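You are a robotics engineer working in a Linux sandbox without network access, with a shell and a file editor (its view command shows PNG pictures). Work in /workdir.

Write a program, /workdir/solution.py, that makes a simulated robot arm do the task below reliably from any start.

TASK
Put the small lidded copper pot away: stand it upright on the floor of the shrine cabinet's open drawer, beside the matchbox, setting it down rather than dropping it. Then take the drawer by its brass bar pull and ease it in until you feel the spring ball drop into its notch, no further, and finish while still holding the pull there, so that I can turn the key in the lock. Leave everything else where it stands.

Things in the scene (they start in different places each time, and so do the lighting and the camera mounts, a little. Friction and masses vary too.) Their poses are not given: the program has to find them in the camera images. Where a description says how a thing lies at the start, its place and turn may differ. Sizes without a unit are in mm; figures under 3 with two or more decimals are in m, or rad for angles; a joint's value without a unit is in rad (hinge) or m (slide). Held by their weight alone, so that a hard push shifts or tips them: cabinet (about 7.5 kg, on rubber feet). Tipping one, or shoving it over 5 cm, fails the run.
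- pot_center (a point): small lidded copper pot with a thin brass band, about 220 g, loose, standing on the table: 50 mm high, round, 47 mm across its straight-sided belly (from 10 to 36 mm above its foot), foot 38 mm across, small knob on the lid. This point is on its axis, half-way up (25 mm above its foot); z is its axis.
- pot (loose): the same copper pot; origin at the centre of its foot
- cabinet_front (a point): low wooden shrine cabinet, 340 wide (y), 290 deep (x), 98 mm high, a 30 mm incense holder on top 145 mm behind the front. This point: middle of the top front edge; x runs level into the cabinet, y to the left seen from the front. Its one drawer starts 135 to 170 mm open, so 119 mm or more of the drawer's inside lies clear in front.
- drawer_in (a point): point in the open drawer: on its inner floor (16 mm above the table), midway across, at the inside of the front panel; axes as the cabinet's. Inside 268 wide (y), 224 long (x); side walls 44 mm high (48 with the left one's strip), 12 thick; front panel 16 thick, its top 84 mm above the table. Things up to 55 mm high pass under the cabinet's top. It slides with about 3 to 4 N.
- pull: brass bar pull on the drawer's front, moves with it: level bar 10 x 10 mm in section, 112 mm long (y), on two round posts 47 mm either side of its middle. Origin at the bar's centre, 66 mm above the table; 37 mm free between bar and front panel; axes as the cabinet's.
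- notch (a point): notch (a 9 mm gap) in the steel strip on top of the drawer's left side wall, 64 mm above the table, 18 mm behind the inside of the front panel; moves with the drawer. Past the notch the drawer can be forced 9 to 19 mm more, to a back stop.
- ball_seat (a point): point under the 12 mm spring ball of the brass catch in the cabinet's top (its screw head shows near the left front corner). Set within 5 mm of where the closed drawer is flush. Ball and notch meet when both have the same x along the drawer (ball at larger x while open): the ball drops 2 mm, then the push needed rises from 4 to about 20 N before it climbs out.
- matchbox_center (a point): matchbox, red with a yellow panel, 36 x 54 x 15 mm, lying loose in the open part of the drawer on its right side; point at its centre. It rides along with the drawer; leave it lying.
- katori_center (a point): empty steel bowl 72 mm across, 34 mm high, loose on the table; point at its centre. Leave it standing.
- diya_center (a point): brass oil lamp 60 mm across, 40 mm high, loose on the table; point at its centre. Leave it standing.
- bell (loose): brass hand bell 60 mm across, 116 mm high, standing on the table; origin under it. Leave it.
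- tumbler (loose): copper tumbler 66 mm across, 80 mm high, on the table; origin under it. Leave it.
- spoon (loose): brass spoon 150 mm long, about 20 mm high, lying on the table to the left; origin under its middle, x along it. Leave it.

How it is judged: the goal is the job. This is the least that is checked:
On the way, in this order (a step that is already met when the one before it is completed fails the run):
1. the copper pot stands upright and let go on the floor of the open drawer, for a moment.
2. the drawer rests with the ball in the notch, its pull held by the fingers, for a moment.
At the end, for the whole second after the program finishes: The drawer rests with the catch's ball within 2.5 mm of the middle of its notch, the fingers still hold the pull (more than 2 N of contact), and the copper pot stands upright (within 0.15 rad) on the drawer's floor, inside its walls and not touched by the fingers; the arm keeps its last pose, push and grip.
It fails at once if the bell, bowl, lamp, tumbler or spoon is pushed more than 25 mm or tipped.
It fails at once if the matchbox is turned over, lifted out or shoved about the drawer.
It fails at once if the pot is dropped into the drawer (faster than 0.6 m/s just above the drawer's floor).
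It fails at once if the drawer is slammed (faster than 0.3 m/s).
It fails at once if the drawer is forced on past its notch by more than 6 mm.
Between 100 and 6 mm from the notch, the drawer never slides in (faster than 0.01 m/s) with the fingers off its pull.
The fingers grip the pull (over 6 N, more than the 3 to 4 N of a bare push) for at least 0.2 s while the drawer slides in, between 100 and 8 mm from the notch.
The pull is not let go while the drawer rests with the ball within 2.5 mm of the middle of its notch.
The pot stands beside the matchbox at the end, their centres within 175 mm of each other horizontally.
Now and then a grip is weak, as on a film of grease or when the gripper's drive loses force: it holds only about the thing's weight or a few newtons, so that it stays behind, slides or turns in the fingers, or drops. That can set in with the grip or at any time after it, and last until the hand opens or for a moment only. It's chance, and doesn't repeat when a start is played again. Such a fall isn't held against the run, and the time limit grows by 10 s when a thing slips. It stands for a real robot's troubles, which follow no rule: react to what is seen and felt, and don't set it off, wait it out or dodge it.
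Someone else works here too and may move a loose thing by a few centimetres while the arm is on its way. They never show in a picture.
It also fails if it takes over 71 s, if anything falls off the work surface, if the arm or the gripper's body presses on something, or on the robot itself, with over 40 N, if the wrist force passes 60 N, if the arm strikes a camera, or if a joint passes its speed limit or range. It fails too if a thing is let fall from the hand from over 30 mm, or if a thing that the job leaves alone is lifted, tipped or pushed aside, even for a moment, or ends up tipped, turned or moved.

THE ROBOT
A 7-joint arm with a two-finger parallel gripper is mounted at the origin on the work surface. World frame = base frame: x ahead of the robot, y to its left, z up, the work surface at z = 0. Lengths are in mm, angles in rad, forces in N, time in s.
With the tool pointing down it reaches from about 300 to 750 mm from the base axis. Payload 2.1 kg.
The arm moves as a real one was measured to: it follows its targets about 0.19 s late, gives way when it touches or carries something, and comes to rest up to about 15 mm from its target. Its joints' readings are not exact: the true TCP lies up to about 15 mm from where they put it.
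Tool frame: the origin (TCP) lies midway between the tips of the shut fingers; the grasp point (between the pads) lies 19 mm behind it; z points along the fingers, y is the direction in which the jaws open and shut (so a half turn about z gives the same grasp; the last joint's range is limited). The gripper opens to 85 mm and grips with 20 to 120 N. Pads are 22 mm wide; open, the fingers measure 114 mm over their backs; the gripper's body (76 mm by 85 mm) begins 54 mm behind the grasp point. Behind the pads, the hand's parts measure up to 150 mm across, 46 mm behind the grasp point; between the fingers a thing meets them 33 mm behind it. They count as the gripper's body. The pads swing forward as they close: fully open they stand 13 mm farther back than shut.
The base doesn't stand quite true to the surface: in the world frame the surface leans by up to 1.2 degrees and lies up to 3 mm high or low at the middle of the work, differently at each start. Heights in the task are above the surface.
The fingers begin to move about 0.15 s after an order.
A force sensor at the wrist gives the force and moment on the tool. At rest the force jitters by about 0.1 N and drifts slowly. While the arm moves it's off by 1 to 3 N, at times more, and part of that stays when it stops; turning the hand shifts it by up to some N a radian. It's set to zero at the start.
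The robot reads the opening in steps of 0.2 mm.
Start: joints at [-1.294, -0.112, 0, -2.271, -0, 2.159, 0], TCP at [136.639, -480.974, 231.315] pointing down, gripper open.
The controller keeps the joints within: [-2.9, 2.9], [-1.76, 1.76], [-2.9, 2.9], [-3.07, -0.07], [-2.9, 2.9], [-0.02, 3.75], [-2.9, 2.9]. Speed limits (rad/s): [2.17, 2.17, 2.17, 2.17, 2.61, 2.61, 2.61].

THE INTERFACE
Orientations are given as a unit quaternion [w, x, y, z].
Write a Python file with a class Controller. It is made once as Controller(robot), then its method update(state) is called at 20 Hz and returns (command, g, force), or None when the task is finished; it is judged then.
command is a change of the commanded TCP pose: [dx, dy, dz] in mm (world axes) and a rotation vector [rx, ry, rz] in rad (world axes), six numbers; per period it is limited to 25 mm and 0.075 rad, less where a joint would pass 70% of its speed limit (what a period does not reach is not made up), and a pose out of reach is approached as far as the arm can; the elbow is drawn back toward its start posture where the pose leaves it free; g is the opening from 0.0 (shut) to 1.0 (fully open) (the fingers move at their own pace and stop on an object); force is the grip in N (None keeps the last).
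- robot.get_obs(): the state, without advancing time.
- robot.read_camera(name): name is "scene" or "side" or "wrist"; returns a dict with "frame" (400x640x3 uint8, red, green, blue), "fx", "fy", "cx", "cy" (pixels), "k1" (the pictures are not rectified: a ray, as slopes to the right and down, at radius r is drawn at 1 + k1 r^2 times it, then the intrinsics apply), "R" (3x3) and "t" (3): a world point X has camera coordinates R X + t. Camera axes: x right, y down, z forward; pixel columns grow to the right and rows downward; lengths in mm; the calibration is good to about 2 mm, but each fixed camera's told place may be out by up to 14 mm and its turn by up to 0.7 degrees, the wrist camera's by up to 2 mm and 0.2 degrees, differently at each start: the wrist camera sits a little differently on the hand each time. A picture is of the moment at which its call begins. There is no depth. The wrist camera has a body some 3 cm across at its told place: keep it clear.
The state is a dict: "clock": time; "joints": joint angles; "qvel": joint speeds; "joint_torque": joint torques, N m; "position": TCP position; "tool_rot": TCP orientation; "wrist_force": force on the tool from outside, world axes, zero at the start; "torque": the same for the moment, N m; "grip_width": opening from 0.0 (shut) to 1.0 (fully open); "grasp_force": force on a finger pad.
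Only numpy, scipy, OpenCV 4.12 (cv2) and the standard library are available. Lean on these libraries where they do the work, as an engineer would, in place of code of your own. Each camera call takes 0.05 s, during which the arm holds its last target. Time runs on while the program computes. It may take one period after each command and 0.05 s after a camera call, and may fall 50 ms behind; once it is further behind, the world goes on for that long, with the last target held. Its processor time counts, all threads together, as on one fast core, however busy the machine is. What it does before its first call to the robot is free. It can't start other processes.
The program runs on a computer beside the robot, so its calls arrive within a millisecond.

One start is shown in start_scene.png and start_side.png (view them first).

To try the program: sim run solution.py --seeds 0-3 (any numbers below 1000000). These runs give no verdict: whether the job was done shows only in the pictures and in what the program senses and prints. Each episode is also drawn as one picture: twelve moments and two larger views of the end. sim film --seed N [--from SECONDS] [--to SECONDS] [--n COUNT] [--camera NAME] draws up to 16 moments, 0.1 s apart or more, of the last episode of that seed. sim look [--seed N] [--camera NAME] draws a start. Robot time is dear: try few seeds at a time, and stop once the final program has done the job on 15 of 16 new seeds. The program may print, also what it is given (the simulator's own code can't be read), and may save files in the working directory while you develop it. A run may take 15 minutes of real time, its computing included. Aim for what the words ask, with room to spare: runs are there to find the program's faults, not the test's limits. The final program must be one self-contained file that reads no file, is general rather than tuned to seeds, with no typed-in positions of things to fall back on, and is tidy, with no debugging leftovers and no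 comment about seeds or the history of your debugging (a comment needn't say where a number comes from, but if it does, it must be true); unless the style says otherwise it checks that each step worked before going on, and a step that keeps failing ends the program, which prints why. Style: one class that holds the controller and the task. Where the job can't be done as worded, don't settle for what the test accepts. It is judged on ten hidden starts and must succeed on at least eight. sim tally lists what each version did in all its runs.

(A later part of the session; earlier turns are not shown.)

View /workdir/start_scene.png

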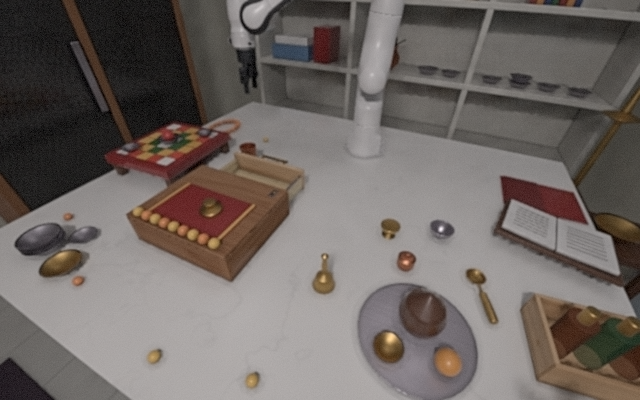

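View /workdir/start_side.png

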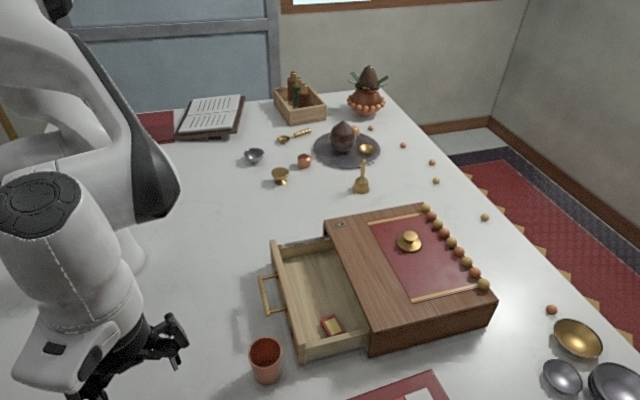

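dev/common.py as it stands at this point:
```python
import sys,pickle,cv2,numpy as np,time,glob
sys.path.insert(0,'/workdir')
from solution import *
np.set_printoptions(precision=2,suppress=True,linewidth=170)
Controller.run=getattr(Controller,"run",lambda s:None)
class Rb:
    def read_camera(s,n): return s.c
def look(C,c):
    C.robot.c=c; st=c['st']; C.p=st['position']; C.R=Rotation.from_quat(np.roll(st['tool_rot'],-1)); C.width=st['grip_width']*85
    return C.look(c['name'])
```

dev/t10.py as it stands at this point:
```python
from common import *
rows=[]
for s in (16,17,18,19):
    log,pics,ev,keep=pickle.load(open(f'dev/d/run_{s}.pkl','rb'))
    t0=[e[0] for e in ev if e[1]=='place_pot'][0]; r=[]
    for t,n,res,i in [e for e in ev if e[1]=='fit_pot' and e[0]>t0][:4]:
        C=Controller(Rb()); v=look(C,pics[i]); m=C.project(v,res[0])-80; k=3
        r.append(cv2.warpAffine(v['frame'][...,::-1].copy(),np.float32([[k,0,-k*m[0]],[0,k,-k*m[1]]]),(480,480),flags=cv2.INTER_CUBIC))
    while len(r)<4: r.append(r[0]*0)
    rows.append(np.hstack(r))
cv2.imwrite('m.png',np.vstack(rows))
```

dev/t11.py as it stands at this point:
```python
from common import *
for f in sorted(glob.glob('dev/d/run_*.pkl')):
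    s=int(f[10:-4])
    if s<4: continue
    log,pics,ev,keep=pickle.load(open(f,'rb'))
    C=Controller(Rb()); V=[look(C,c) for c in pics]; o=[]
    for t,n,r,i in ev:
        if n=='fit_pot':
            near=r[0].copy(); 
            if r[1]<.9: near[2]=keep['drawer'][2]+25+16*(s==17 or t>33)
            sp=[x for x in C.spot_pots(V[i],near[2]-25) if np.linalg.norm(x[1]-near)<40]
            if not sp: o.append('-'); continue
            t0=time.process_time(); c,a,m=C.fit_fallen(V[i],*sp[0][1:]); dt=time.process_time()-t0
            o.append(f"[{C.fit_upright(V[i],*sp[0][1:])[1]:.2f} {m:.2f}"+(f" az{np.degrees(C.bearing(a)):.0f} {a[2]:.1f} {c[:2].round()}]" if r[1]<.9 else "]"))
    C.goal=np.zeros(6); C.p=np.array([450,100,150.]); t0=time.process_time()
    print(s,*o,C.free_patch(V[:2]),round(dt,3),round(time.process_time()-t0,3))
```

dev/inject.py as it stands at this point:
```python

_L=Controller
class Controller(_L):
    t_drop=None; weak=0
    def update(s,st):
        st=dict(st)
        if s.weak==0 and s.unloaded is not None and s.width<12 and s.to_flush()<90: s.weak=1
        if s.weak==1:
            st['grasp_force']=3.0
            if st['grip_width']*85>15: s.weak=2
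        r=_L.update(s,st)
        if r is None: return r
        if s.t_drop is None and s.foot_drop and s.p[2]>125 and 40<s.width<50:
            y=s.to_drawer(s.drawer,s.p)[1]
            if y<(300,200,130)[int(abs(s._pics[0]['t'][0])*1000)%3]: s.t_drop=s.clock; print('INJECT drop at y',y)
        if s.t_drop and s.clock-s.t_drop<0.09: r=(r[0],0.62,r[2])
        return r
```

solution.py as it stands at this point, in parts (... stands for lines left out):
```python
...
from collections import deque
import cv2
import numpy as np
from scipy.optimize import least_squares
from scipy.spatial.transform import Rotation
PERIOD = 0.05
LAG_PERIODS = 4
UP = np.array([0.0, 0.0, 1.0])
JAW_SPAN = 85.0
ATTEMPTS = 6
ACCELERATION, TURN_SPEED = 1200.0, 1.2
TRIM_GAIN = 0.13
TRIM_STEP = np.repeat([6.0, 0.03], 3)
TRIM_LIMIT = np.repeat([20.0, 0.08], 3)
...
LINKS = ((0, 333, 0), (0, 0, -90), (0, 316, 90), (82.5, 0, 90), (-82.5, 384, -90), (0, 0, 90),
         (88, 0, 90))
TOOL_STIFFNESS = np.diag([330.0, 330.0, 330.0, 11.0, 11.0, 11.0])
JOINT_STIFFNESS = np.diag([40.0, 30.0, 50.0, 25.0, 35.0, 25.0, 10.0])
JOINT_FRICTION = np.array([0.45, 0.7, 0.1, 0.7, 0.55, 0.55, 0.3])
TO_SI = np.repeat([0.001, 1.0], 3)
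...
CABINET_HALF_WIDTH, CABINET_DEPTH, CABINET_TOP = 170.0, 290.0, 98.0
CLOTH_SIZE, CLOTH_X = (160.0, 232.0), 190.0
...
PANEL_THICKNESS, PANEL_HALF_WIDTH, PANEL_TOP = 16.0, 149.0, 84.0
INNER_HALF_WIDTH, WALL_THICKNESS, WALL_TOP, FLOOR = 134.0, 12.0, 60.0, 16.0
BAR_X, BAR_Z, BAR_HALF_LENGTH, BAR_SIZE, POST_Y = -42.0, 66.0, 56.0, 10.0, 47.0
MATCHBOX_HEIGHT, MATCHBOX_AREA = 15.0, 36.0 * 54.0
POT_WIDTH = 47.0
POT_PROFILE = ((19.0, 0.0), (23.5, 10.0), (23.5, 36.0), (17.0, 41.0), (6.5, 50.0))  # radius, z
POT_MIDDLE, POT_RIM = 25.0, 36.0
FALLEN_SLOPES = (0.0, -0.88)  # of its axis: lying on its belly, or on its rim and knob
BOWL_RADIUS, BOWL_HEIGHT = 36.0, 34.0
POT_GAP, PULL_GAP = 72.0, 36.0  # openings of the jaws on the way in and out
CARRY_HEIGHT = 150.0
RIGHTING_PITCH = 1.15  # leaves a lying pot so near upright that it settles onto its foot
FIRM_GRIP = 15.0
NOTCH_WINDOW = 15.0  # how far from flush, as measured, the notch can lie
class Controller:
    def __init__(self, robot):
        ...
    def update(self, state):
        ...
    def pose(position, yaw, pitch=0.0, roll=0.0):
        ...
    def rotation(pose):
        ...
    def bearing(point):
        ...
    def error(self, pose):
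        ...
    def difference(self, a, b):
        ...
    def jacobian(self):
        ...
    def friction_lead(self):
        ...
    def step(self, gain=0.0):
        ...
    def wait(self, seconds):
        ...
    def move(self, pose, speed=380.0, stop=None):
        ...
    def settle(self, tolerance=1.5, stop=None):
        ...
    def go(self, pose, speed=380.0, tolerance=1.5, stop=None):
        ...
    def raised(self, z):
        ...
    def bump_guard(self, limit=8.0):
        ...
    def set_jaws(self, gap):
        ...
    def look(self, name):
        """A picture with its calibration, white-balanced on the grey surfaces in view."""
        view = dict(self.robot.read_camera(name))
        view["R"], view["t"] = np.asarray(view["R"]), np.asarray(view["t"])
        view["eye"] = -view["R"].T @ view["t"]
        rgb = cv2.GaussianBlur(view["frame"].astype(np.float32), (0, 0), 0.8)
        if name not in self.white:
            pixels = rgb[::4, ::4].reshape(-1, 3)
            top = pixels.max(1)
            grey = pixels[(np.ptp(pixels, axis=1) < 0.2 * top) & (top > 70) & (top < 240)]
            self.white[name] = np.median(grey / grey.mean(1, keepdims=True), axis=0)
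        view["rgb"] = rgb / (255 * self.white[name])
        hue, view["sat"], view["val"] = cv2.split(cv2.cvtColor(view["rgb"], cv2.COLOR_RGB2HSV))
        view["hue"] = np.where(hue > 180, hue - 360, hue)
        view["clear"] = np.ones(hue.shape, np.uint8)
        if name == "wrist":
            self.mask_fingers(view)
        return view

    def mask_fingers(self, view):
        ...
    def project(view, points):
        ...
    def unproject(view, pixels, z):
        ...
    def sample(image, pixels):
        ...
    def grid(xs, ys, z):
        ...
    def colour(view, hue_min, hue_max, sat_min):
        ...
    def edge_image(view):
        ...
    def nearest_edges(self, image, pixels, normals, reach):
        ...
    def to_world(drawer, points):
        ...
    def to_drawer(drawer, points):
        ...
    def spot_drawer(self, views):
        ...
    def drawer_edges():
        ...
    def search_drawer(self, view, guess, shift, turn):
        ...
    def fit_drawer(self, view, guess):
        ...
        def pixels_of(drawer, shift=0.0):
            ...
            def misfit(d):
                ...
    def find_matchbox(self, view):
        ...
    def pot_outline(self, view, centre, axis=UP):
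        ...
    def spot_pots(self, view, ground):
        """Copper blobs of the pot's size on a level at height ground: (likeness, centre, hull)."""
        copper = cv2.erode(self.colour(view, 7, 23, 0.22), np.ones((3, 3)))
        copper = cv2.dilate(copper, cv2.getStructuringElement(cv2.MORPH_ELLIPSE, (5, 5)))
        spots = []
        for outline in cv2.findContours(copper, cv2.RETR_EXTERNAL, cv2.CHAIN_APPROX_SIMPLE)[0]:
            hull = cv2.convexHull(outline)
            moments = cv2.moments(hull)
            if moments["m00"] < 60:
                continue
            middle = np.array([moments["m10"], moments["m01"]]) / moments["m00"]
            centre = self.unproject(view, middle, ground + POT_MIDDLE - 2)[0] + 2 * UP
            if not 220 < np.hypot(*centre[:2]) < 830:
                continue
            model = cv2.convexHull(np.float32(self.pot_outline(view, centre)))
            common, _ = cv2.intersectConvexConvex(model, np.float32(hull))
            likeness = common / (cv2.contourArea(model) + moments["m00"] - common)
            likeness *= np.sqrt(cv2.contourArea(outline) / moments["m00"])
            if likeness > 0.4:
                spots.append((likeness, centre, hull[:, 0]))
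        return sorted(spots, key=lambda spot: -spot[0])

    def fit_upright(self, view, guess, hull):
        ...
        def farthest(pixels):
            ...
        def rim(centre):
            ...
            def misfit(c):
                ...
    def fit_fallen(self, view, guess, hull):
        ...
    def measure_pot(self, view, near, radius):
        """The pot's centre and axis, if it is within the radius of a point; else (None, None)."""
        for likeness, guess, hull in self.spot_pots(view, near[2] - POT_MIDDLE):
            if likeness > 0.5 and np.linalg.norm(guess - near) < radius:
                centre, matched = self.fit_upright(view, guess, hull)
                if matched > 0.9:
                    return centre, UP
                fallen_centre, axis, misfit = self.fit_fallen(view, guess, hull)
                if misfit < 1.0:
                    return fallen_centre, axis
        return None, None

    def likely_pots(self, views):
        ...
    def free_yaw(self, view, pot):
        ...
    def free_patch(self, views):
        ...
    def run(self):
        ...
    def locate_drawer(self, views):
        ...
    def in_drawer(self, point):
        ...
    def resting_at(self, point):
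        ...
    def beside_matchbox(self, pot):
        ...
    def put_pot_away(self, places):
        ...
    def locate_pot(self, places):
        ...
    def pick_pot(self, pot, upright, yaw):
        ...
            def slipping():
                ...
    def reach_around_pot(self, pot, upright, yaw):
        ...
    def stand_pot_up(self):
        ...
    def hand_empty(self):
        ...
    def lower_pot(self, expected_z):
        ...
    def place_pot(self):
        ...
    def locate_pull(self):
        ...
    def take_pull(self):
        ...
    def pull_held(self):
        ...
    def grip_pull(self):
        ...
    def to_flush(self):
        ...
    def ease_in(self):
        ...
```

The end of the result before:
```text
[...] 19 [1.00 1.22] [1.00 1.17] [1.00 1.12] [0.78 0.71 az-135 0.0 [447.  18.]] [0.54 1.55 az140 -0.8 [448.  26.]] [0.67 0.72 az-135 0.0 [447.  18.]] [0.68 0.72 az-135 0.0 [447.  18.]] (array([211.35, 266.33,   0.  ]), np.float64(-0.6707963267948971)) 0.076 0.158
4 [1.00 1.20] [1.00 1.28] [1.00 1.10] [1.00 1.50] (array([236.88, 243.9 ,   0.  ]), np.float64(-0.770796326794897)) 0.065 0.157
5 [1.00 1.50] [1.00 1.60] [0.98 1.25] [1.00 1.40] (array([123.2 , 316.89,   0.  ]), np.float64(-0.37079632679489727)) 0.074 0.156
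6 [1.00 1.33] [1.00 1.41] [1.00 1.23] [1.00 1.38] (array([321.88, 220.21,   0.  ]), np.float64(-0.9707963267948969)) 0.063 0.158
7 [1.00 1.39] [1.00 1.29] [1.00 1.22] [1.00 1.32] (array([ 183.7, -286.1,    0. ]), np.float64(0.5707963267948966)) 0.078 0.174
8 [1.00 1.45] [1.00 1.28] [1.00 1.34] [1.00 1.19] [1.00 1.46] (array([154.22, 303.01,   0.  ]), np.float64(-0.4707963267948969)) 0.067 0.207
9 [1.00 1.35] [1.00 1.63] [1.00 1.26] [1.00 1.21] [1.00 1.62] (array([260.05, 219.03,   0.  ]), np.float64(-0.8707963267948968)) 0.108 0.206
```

```bash
cd /workdir; cat > dev/t10.py <<'E'
from common import *
rows=[]
for s in (16,17,18,19):
    log,pics,ev,keep=pickle.load(open(f'dev/d/ly_{s}.pkl','rb'))
    t0=[e[0] for e in ev if e[1]=='place_pot'][0]; r=[]
    C=Controller(Rb()); V=[look(C,c) for c in pics]
    for t,n,res,i in [e for e in ev if e[1]=='fit_pot' and e[0]>t0][:4]:
        v=V[i]; m=C.project(v,res[0])-80; k=3; A=np.float32([[k,0,-k*m[0]],[0,k,-k*m[1]]])
        im=cv2.warpAffine(v['frame'][...,::-1].copy(),A,(480,480),flags=cv2.INTER_CUBIC)
        mk=cv2.warpAffine(C.colour(v,7,23,.22),A,(480,480),flags=cv2.INTER_NEAREST)
        cv2.drawContours(im,cv2.findContours(mk,1,1)[0],-1,(255,0,0))
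        near=res[0].copy(); near[2]=keep['drawer'][2]+25+16*(s==17 or t>33)
        sp=[x for x in C.spot_pots(v,near[2]-25) if np.linalg.norm(x[1]-near)<40]
        c,a,mf=C.fit_fallen(v,*sp[0][1:]); cv2.putText(im,f'{mf:.2f} {a[2]:.1f}',(5,25),0,.8,(0,0,255),2)
        cv2.polylines(im,[((sp[0][2]-m)*k).astype(np.int32)],True,(0,255,255))
        cv2.polylines(im,[cv2.convexHull(((C.pot_outline(v,c,a)-m)*k).astype(np.int32))],True,(0,255,0))
        r.append(im)
    while len(r)<4: r.append(r[0]*0)
    rows.append(np.hstack(r))
cv2.imwrite('m.png',np.vstack(rows))
E
python3 dev/t10.py
```

View /workdir/m.png

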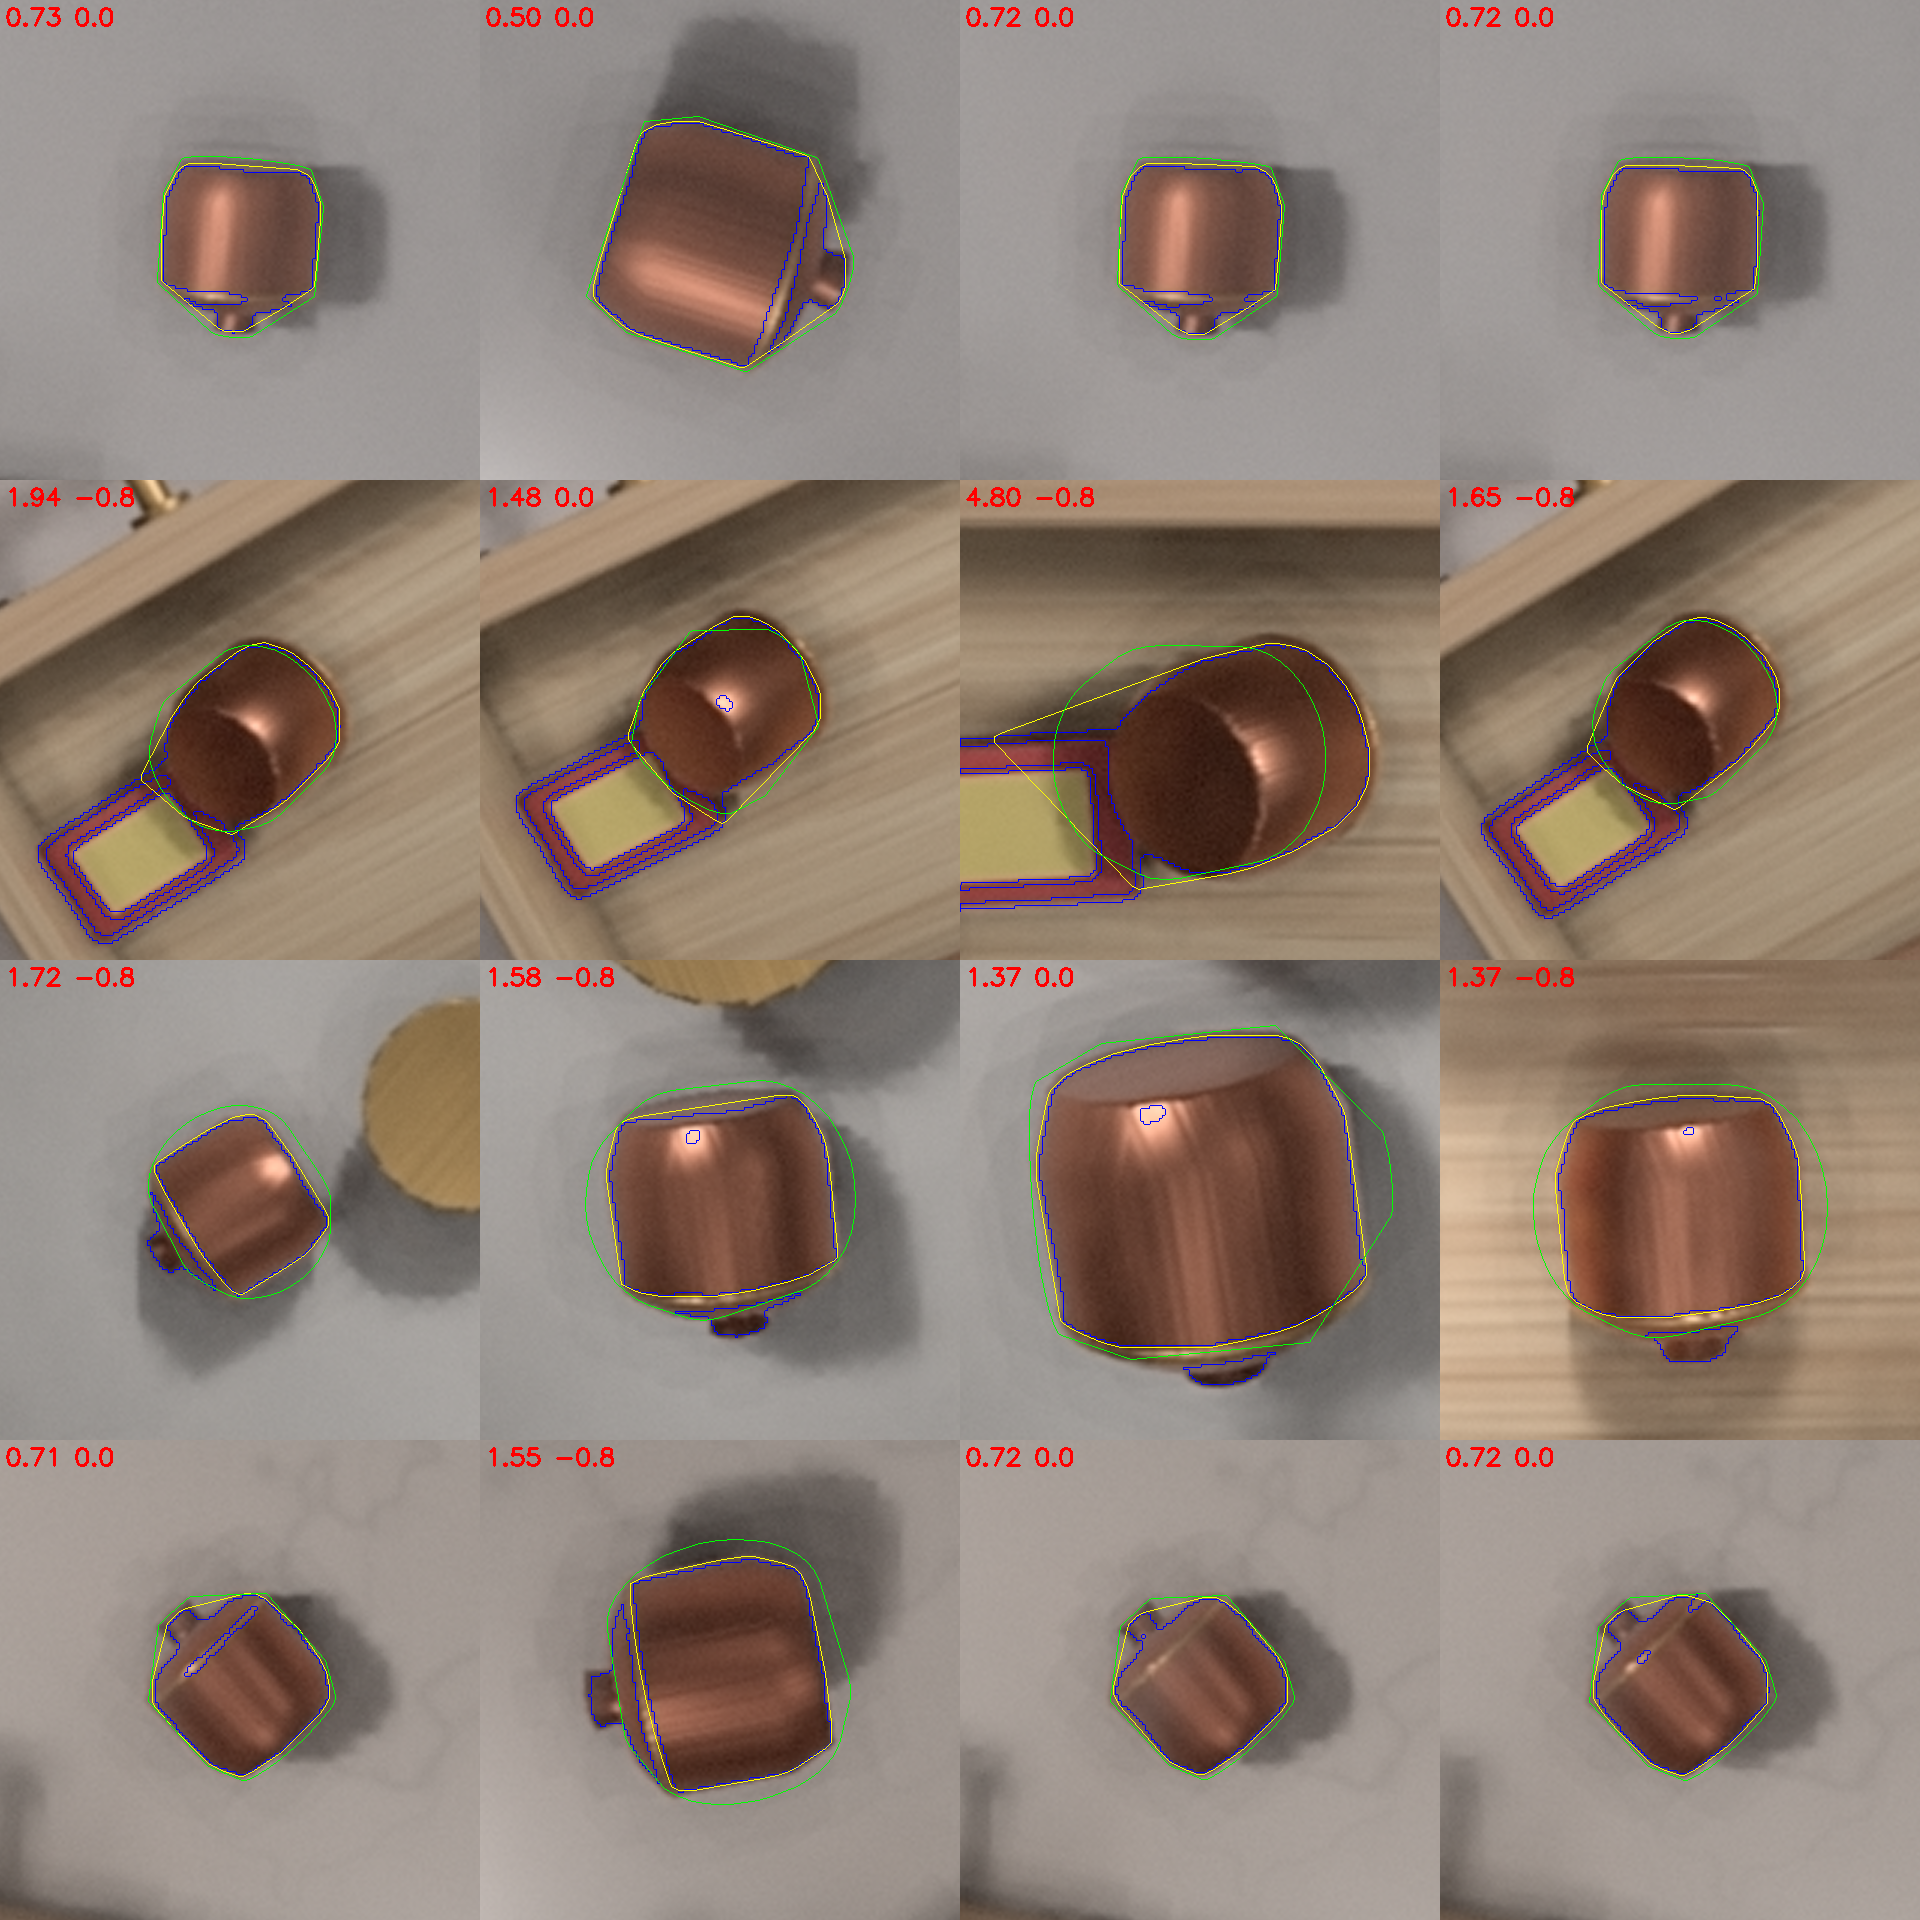

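```bash
cd /workdir; python3 - <<'E'
s=open('solution.py').read()
def rep(a,b):
    global s
    assert s.count(a)==1,(a,s.count(a)); s=s.replace(a,b)
rep('''(5, 5)))
        spots = []''','''(5, 5)))
        if view["name"] == "wrist":  # from close by, the brass band cuts the blob in two
            copper = cv2.morphologyEx(copper, cv2.MORPH_CLOSE, np.ones((9, 9)))
        spots = []''')
rep("view = dict(self.robot.read_camera(name))","view = dict(self.robot.read_camera(name), name=name)")
rep('''                if matched > 0.9:
                    return centre, UP
                fallen_centre, axis, misfit = self.fit_fallen(view, guess, hull)
                if misfit < 1.0:
                    return fallen_centre, axis
''','''                if matched < 0.92:
                    fallen_centre, axis, misfit = self.fit_fallen(view, guess, hull)
                    if misfit < 0.95:
                        return fallen_centre, axis
                if matched > 0.8:
                    return centre, UP
''')
open('solution.py','w').write(s)
E
python3 dev/t11.py | cut -d'(' -f1
```

```text
10 [1.00 1.22] [1.00 1.39] [1.00 1.08] [1.00 1.31] 
11 [1.00 1.32] [1.00 1.16] [1.00 1.11] [1.00 1.53] [1.00 1.27] [1.00 1.08] [1.00 1.38] 
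12 [1.00 1.25] [1.00 1.16] [1.00 1.01] [1.00 1.39] 
13 [1.00 1.53] [1.00 1.10] [1.00 1.00] [1.00 1.03] 
14 [1.00 1.44] [1.00 1.29] [0.98 1.08] [1.00 1.49] 
15 [1.00 1.34] [1.00 1.28] [1.00 1.02] [0.96 1.26] 
16 [1.00 1.42] [1.00 1.37] [1.00 1.32] [1.00 1.04] [0.74 0.73 az0 0.0 [360.  21.]] [0.35 0.50 az0 0.0 [360.  22.]] [0.68 0.72 az0 0.0 [360.  21.]] [0.70 0.72 az0 0.0 [360.  21.]] [0.36 0.51 az0 0.0 [360.  22.]] [0.76 0.70 az0 0.0 [360.  21.]] [0.38 0.56 az0 0.0 [360.  22.]] 
17 [1.00 1.39] [1.00 1.46] [1.00 1.22] [0.57 2.30 az100 -0.8 [ 493. -319.]] [0.70 1.90 az105 -0.8 [ 493. -318.]] - [0.70 1.99 az110 0.0 [ 493. -319.]] [0.65 2.04 az-55 -0.8 [ 495. -322.]] - [0.63 2.47 az-55 -0.8 [ 496. -324.]] [0.74 2.13 az-55 -0.8 [ 496. -322.]] 
18 [1.00 1.32] [1.00 1.21] [1.00 1.12] [1.00 1.13] [0.72 0.59 az-40 0.0 [549. 111.]] [0.67 0.71 az-40 0.0 [550. 111.]] [0.56 0.53 az-45 0.0 [549. 113.]] [0.75 0.54 az-5 0.0 [ 559. -165.]] [0.68 0.70 az-5 0.0 [ 559. -168.]] [0.69 0.68 az-5 0.0 [ 559. -168.]] [0.54 2.42 az55 -0.8 [ 549. -255.]] 
19 [1.00 1.22] [1.00 1.17] [1.00 1.06] [0.78 0.71 az-135 0.0 [447.  18.]] [0.49 0.55 az-135 0.0 [447.  20.]] [0.67 0.72 az-135 0.0 [447.  18.]] [0.68 0.72 az-135 0.0 [447.  18.]] 
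4 [1.00 1.20] [1.00 1.28] [1.00 1.10] [1.00 1.50] 
5 [1.00 1.50] [1.00 1.60] [0.96 1.17] [1.00 1.40] 
6 [1.00 1.33] [1.00 1.41] [1.00 1.07] [1.00 1.26] 
7 [1.00 1.39] [1.00 1.29] [1.00 1.06] [1.00 1.32] 
8 [1.00 1.45] [1.00 1.28] [1.00 1.34] [1.00 1.08] [1.00 1.46] 
9 [1.00 1.35] [1.00 1.63] [1.00 1.26] [1.00 1.37] [1.00 1.62]
```

```bash
cd /workdir; bash dev/goi.sh 16,18,19 | grep -v -E "spot_dr|fit_dr|find_m|free_y| id |likely"
```

```text
seed 16: ran (48.58 s, 0.23 s of it while the program computed)
  peaks (forces smoothed over 0.04 s; joint_speed as a share of its limit): {'wrist_N': 5.24, 'joint_speed': 0.43}; upsets: ['pot was moved 20 mm at 6.5 s']
  printed:
      6.2 fit_upright -> (array([360.83, 344.6 ,  29.32]), np.float64(1.0)) 
      7.3 reach_around_pot -> False p=[361.1 345.4 151.2] w=85.0 sq=0
      7.5 pick_pot -> False p=[361.3 346.  151.4] w=85.0 sq=0
      8.7 fit_upright -> (array([380.32, 340.88,  29.61]), np.float64(1.0)) 
      9.8 fit_upright -> (array([378.21, 342.37,  28.69]), np.float64(1.0)) 
     11.1 fit_upright -> (array([376.63, 342.78,  30.12]), np.float64(1.0)) 
     12.4 reach_around_pot -> True p=[375.4 341.4  15.7] w=72.1 sq=0
     14.3 pick_pot -> True p=[379.6 342.5 145.6] w=45.0 sq=43
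    INJECT drop at y 293.0471286435279
     16.8 place_pot -> False p=[499.7 -83.8 156. ] w=50.5 sq=0
     18.9 fit_upright -> (array([373.96, -17.86,  31.74]), np.float64(0.6323529411764706)) 
     18.9 fit_fallen -> (array([376.12, -20.85,  29.97]), array([ 0.57, -0.82,  0.  ]), np.float64(0.6003235932439145)) 
     22.0 fit_upright -> (array([369.96, -13.83,  24.04]), np.float64(0.9272727272727272)) 
     22.0 reach_around_pot -> False p=[381.2 -22.2 150. ] w=85.0 sq=0
     22.1 pick_pot -> False p=[381.1 -23.1 150.1] w=85.0 sq=0
     25.3 fit_upright -> (array([374.39, -19.19,  30.83]), np.float64(0.6153846153846154)) 
     25.3 fit_fallen -> (array([376.57, -21.05,  29.97]), array([ 0.57, -0.82,  0.  ]), np.float64(0.6993843040146825)) 
     28.5 fit_upright -> (array([370.34, -14.43,  25.18]), np.float64(0.8928571428571429)) 
     28.5 fit_fallen -> (array([374.33, -19.91,  29.97]), array([ 0.57, -0.82,  0.  ]), np.float64(0.4407449319847955)) 
     29.9 fit_upright -> (array([367.45,  -9.57,  21.27]), np.float64(1.0)) 
     29.9 reach_around_pot -> False p=[372.2 -20.3  71.7] w=72.1 sq=0
     30.6 pick_pot -> False p=[383.  -20.6 135.5] w=72.1 sq=0
     33.8 fit_upright -> (array([373.78, -19.07,  32.26]), np.float64(0.5645161290322581)) 
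     33.8 fit_fallen -> (array([376.28, -21.15,  29.97]), array([ 0.57, -0.82,  0.  ]), np.float64(0.668845107431891)) 
     36.9 fit_upright -> (array([369.96, -14.05,  23.6 ]), np.float64(0.8909090909090909)) 
     36.9 fit_fallen -> (array([374.31, -19.91,  29.97]), array([ 0.57, -0.82,  0.  ]), np.float64(0.4654174342989437)) 
     38.2 fit_upright -> (array([367.49,  -9.68,  21.37]), np.float64(1.0)) 
     38.2 reach_around_pot -> False p=[372.5 -20.4  73.2] w=72.1 sq=0
     38.9 pick_pot -> False p=[382.2 -20.8 135.3] w=72.1 sq=0
     42.1 fit_upright -> (array([373.56, -19.  ,  32.74]), np.float64(0.6451612903225806)) 
     42.1 fit_fallen -> (array([376.34, -21.12,  29.97]), array([ 0.57, -0.82,  0.  ]), np.float64(0.6392624809712942)) 
     45.2 fit_upright -> (array([370.37, -14.56,  25.14]), np.float64(0.8909090909090909)) 
     45.2 fit_fallen -> (array([374.28, -19.92,  29.97]), array([ 0.57, -0.82,  0.  ]), np.float64(0.4392803609519612)) 
     46.5 fit_upright -> (array([367.55,  -9.81,  21.58]), np.float64(0.9818181818181818)) 
     46.5 reach_around_pot -> False p=[372.5 -20.4  73.2] w=72.1 sq=0
     47.2 pick_pot -> False p=[382.1 -20.8 135.2] w=72.1 sq=0
    Stopped at 47.2 s: the pot could not be put into the drawer.
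seed 18: stopped at 71.00 s: out of time (71.0 s, 0.19 s of it while the program computed)
  peaks (forces smoothed over 0.04 s; joint_speed as a share of its limit): {'wrist_N': 6.41, 'joint_speed': 0.51}; upsets: ['pot was moved 35 mm at 6.8 s']
  printed:
      6.1 fit_upright -> (array([689.36, 203.17,  30.11]), np.float64(1.0)) 
      7.5 reach_around_pot -> False p=[688.6 203.3 152.7] w=85.0 sq=0
      7.6 pick_pot -> False p=[689.1 203.6 152.8] w=85.0 sq=0
      9.3 fit_upright -> (array([719.9 , 219.72,  30.52]), np.float64(1.0)) 
     11.4 fit_upright -> (array([717.11, 221.79,  34.07]), np.float64(1.0)) 
     12.6 fit_upright -> (array([715.39, 222.25,  37.5 ]), np.float64(1.0)) 
     13.8 reach_around_pot -> True p=[714.1 221.9  21.7] w=72.1 sq=0
     15.6 pick_pot -> True p=[717.5 222.7 145.3] w=45.1 sq=43
    INJECT drop at y 289.14608702159666
     17.7 place_pot -> False p=[ 583.  -103.8  156.5] w=50.5 sq=0
     20.4 fit_upright -> (array([526.26, 125.42,  36.42]), np.float64(0.864406779661017)) 
     20.4 fit_fallen -> (array([530.97, 122.89,  29.88]), array([ 0.64, -0.77,  0.  ]), np.float64(0.6881318070748539)) 
     23.4 fit_upright -> (array([522.29, 129.19,  20.83]), np.float64(0.8727272727272727)) 
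     23.4 fit_fallen -> (array([528.38, 122.5 ,  29.88]), array([ 0.64, -0.77,  0.  ]), np.float64(0.35708744752040095)) 
     24.6 fit_upright -> (array([519.13, 133.3 ,  19.29]), np.float64(0.8909090909090909)) 
     24.6 fit_fallen -> (array([527.42, 123.9 ,  29.88]), array([ 0.64, -0.77,  0.  ]), np.float64(0.3257331389511719)) 
     26.1 reach_around_pot -> True p=[525.5 123.5  15.1] w=72.1 sq=0
     28.0 pick_pot -> True p=[530.  121.9 144.8] w=45.0 sq=42
     28.0 free_patch -> (array([336.53, 283.46,   0.  ]), np.float64(2.2707963267948963)) 
     35.7 lower_pot -> None p=[336.8 283.9  28.1] w=45.0 sq=42
     38.9 stand_pot_up -> None p=[335.8 270.3 206.6] w=85.0 sq=0
     42.5 fit_upright -> (array([325.77, 295.62,  28.3 ]), np.float64(1.0)) 
     44.7 fit_upright -> (array([325.13, 297.4 ,  27.85]), np.float64(1.0)) 
     46.7 fit_upright -> (array([323.69, 298.11,  28.96]), np.float64(1.0)) 
     48.0 reach_around_pot -> True p=[322.7 298.6  12.8] w=72.1 sq=0
     49.9 pick_pot -> True p=[323.9 297.8 144.2] w=45.3 sq=42
     56.6 lower_pot -> None p=[ 559.3 -165.7   33.9] w=45.3 sq=42
     58.3 fit_upright -> (array([ 559.65, -165.77,   45.32]), np.float64(1.0)) 
     58.3 place_pot -> True p=[ 559.9 -163.6  151. ] w=72.1 sq=0
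     63.9 grip_pull -> True p=[ 417.7 -149.8   61. ] w=8.7 sq=41
     63.9 take_pull -> None p=[ 417.7 -149.8   61. ] w=8.7 sq=41
     67.8 grip_pull -> True p=[ 510.5 -162.2   64.6] w=8.7 sq=42
seed 19: ran (41.7 s, 0.2 s of it while the program computed)
  peaks (forces smoothed over 0.04 s; joint_speed as a share of its limit): {'wrist_N': 5.88, 'joint_speed': 0.43}
  printed:
      6.5 fit_upright -> (array([356.52, 407.49,  24.17]), np.float64(1.0)) 
      8.2 fit_upright -> (array([353.42, 408.09,  27.5 ]), np.float64(1.0)) 
      9.3 fit_upright -> (array([352.32, 408.08,  30.59]), np.float64(1.0)) 
     10.7 reach_around_pot -> True p=[351.2 406.6  15.9] w=72.1 sq=0
     12.6 pick_pot -> True p=[355.3 408.8 140.2] w=45.1 sq=42
    INJECT drop at y 297.3502086384805
     15.2 place_pot -> False p=[542.6 -42.7 150.2] w=50.5 sq=0
     17.3 fit_upright -> (array([451.55,  22.86,  24.58]), np.float64(0.8103448275862069)) 
     17.3 fit_fallen -> (array([450.13,  20.4 ,  24.28]), array([-0.71, -0.71,  0.  ]), np.float64(0.726895534424576)) 
     19.6 fit_upright -> (array([454.06,  26.62,  17.82]), np.float64(0.8571428571428571)) 
     19.6 fit_fallen -> (array([449.17,  21.75,  24.28]), array([-0.71, -0.71,  0.  ]), np.float64(0.35690250553003217)) 
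     21.2 fit_upright -> (array([456.36,  30.52,  15.38]), np.float64(1.0)) 
     21.2 reach_around_pot -> False p=[448.   22.4  72.8] w=72.1 sq=0
     21.9 pick_pot -> False p=[459.4  24.  130.4] w=72.1 sq=0
     23.2 fit_upright -> (array([451.37,  22.6 ,  24.58]), np.float64(0.8305084745762712)) 
     23.2 fit_fallen -> (array([450.02,  20.1 ,  24.28]), array([-0.71, -0.71,  0.  ]), np.float64(0.6306655937983664)) 
     24.6 fit_upright -> (array([453.68,  25.84,  19.59]), np.float64(0.8928571428571429)) 
     24.6 fit_fallen -> (array([449.3 ,  21.49,  24.28]), array([-0.71, -0.71,  0.  ]), np.float64(0.36405809650052307)) 
     25.8 fit_upright -> (array([456.82,  31.08,  14.85]), np.float64(1.0)) 
     25.8 reach_around_pot -> False p=[447.2  18.8  67.8] w=72.1 sq=0
     26.5 pick_pot -> False p=[458.   23.4 130.8] w=72.1 sq=0
     27.9 fit_upright -> (array([451.39,  22.73,  24.52]), np.float64(0.7288135593220338)) 
     27.9 fit_fallen -> (array([450.07,  20.39,  24.28]), array([-0.71, -0.71,  0.  ]), np.float64(0.7664470972522427)) 
     29.1 fit_upright -> (array([454.02,  26.17,  18.51]), np.float64(0.8928571428571429)) 
     29.1 fit_fallen -> (array([449.17,  21.62,  24.28]), array([-0.71, -0.71,  0.  ]), np.float64(0.366650335847394)) 
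     30.4 fit_upright -> (array([456.72,  30.9 ,  15.01]), np.float64(0.9818181818181818)) 
     30.4 reach_around_pot -> False p=[447.3  20.7  67.6] w=72.1 sq=0
     31.1 pick_pot -> False p=[457.7  21.4 130.6] w=72.1 sq=0
     32.5 fit_upright -> (array([451.33,  22.67,  24.56]), np.float64(0.6896551724137931)) 
     32.5 fit_fallen -> (array([449.92,  20.15,  24.28]), array([-0.71, -0.71,  0.  ]), np.float64(0.6560253070657162)) 
     33.8 fit_upright -> (array([454.83,  26.87,  16.47]), np.float64(0.8909090909090909)) 
     33.8 fit_fallen -> (array([449.2 ,  21.61,  24.28]), array([-0.71, -0.71,  0.  ]), np.float64(0.3667992387405234)) 
     35.0 fit_upright -> (array([456.17,  30.39,  16.18]), np.float64(0.9818181818181818)) 
     35.0 reach_around_pot -> False p=[447.3  20.4  67.6] w=72.1 sq=0
     35.7 pick_pot -> False p=[457.8  21.3 130.7] w=72.1 sq=0
     37.0 fit_upright -> (array([451.3 ,  22.73,  24.52]), np.float64(0.7931034482758621)) 
     37.0 fit_fallen -> (array([450.04,  20.27,  24.28]), array([-0.71, -0.71,  0.  ]), np.float64(0.7384106928125153)) 
     38.4 fit_upright -> (array([454.26,  26.36,  17.92]), np.float64(0.8727272727272727)) 
     38.4 fit_fallen -> (array([449.19,  21.56,  24.28]), array([-0.71, -0.71,  0.  ]), np.float64(0.34429490323317)) 
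     39.6 fit_upright -> (array([456.52,  30.65,  15.45]), np.float64(0.9818181818181818)) 
     39.6 reach_around_pot -> False p=[447.3  20.9  67.6] w=72.1 sq=0
     40.3 pick_pot -> False p=[457.8  21.  130.6] w=72.1 sq=0
    Stopped at 40.3 s: the pot could not be put into the drawer.
seed 16 drawn, picture: /workdir/pics/film_32_16.png
seed 18 drawn, picture: /workdir/pics/film_32_18.png
seed 19 drawn, picture: /workdir/pics/film_32_19.png
3 run
```

```bash
cd /workdir; python3 - <<'E'
s=open('solution.py').read()
def rep(a,b):
    global s
    assert s.count(a)==1,(a,s.count(a)); s=s.replace(a,b)
rep('''                if matched < 0.92:
                    fallen_centre, axis, misfit = self.fit_fallen(view, guess, hull)
                    if misfit < 0.95:
                        return fallen_centre, axis
''','''                fallen_centre, axis, misfit = self.fit_fallen(view, guess, hull)
                # One end of a lying pot can look as round as an upright one's rim.
                if misfit < (0.65 if matched > 0.92 else 0.95):
                    return fallen_centre, axis
''')
open('solution.py','w').write(s)
E
sed -i 's/if s.weak==0 and/if False and/' dev/inject.py; bash dev/goi.sh 16,19 | grep -v -E "spot_dr|fit_dr|find_m|free_y| id |likely|fit_"
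```

```text
seed 16: ran (75.1 s, 0.15 s of it while the program computed)
  peaks (forces smoothed over 0.04 s; joint_speed as a share of its limit): {'wrist_N': 8.16, 'joint_speed': 0.44}; upsets: ['pot was moved 20 mm at 6.4 s']
  printed:
      7.2 reach_around_pot -> False p=[361.  345.3 151.4] w=85.0 sq=0
      7.4 pick_pot -> False p=[361.2 345.9 151.6] w=85.0 sq=0
     12.3 reach_around_pot -> True p=[375.3 341.4  15.9] w=72.1 sq=0
     13.9 lower_pot -> None p=[382.  344.9  54.7] w=0.0 sq=0
     15.6 pick_pot -> False p=[381.1 345.4 141.2] w=72.1 sq=0
     20.4 reach_around_pot -> True p=[378.3 341.5  15.3] w=72.1 sq=0
     22.3 pick_pot -> True p=[382.4 343.2 145.6] w=45.3 sq=42
    INJECT drop at y 291.11075002291955
     24.8 place_pot -> False p=[502.6 -86.  156.1] w=50.5 sq=0
     30.7 reach_around_pot -> True p=[421.3  65.2  15.8] w=72.1 sq=0
     32.6 pick_pot -> True p=[424.5  65.1 145.3] w=45.0 sq=42
     32.6 free_patch -> (array([236.88, 243.9 ,   0.  ]), np.float64(-0.770796326794897)) 
     39.5 lower_pot -> None p=[237.1 245.   24.6] w=45.0 sq=42
     42.6 stand_pot_up -> None p=[222.6 246.2 200.9] w=85.0 sq=0
     49.9 reach_around_pot -> True p=[252.2 236.7  17.9] w=72.1 sq=0
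     51.8 pick_pot -> True p=[253.9 239.  144.2] w=45.1 sq=42
     58.1 lower_pot -> None p=[ 531.6 -166.3   38. ] w=45.1 sq=42
     59.9 place_pot -> True p=[ 532.9 -164.6  151.2] w=72.1 sq=0
     65.2 grip_pull -> True p=[ 395.7 -163.3   66.2] w=8.7 sq=43
     65.2 take_pull -> None p=[ 395.7 -163.3   66.2] w=8.7 sq=43
     73.8 ease_in -> None p=[ 555.9 -172.3   67.2] w=8.7 sq=43
    Done at 73.8 s: the pot is in the drawer and the ball in its notch.
seed 19: ran (38.4 s, 0.15 s of it while the program computed)
  peaks (forces smoothed over 0.04 s; joint_speed as a share of its limit): {'wrist_N': 6.12, 'joint_speed': 0.57}
  printed:
     10.6 reach_around_pot -> True p=[351.2 406.7  15.7] w=72.1 sq=0
     12.4 pick_pot -> True p=[355.2 408.9 140.2] w=45.1 sq=43
    INJECT drop at y 297.4959349762693
     15.2 place_pot -> False p=[542.4 -42.6 150.2] w=50.5 sq=0
     21.5 reach_around_pot -> False p=[507.5   9.9 150.2] w=85.0 sq=0
     21.6 pick_pot -> False p=[507.7   9.9 150.2] w=85.0 sq=0
     26.6 reach_around_pot -> False p=[506.4   7.7 146. ] w=85.0 sq=0
     26.7 pick_pot -> False p=[507.    7.2 146.2] w=85.0 sq=0
     29.4 reach_around_pot -> False p=[506.8   6.1 146.2] w=85.0 sq=0
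     29.4 pick_pot -> False p=[507.3   6.  146.4] w=85.0 sq=0
    Stopped at 37.0 s: the pot was not found.
seed 16 drawn, picture: /workdir/pics/film_34_16.png
seed 19 drawn, picture: /workdir/pics/film_34_19.png
2 run
```

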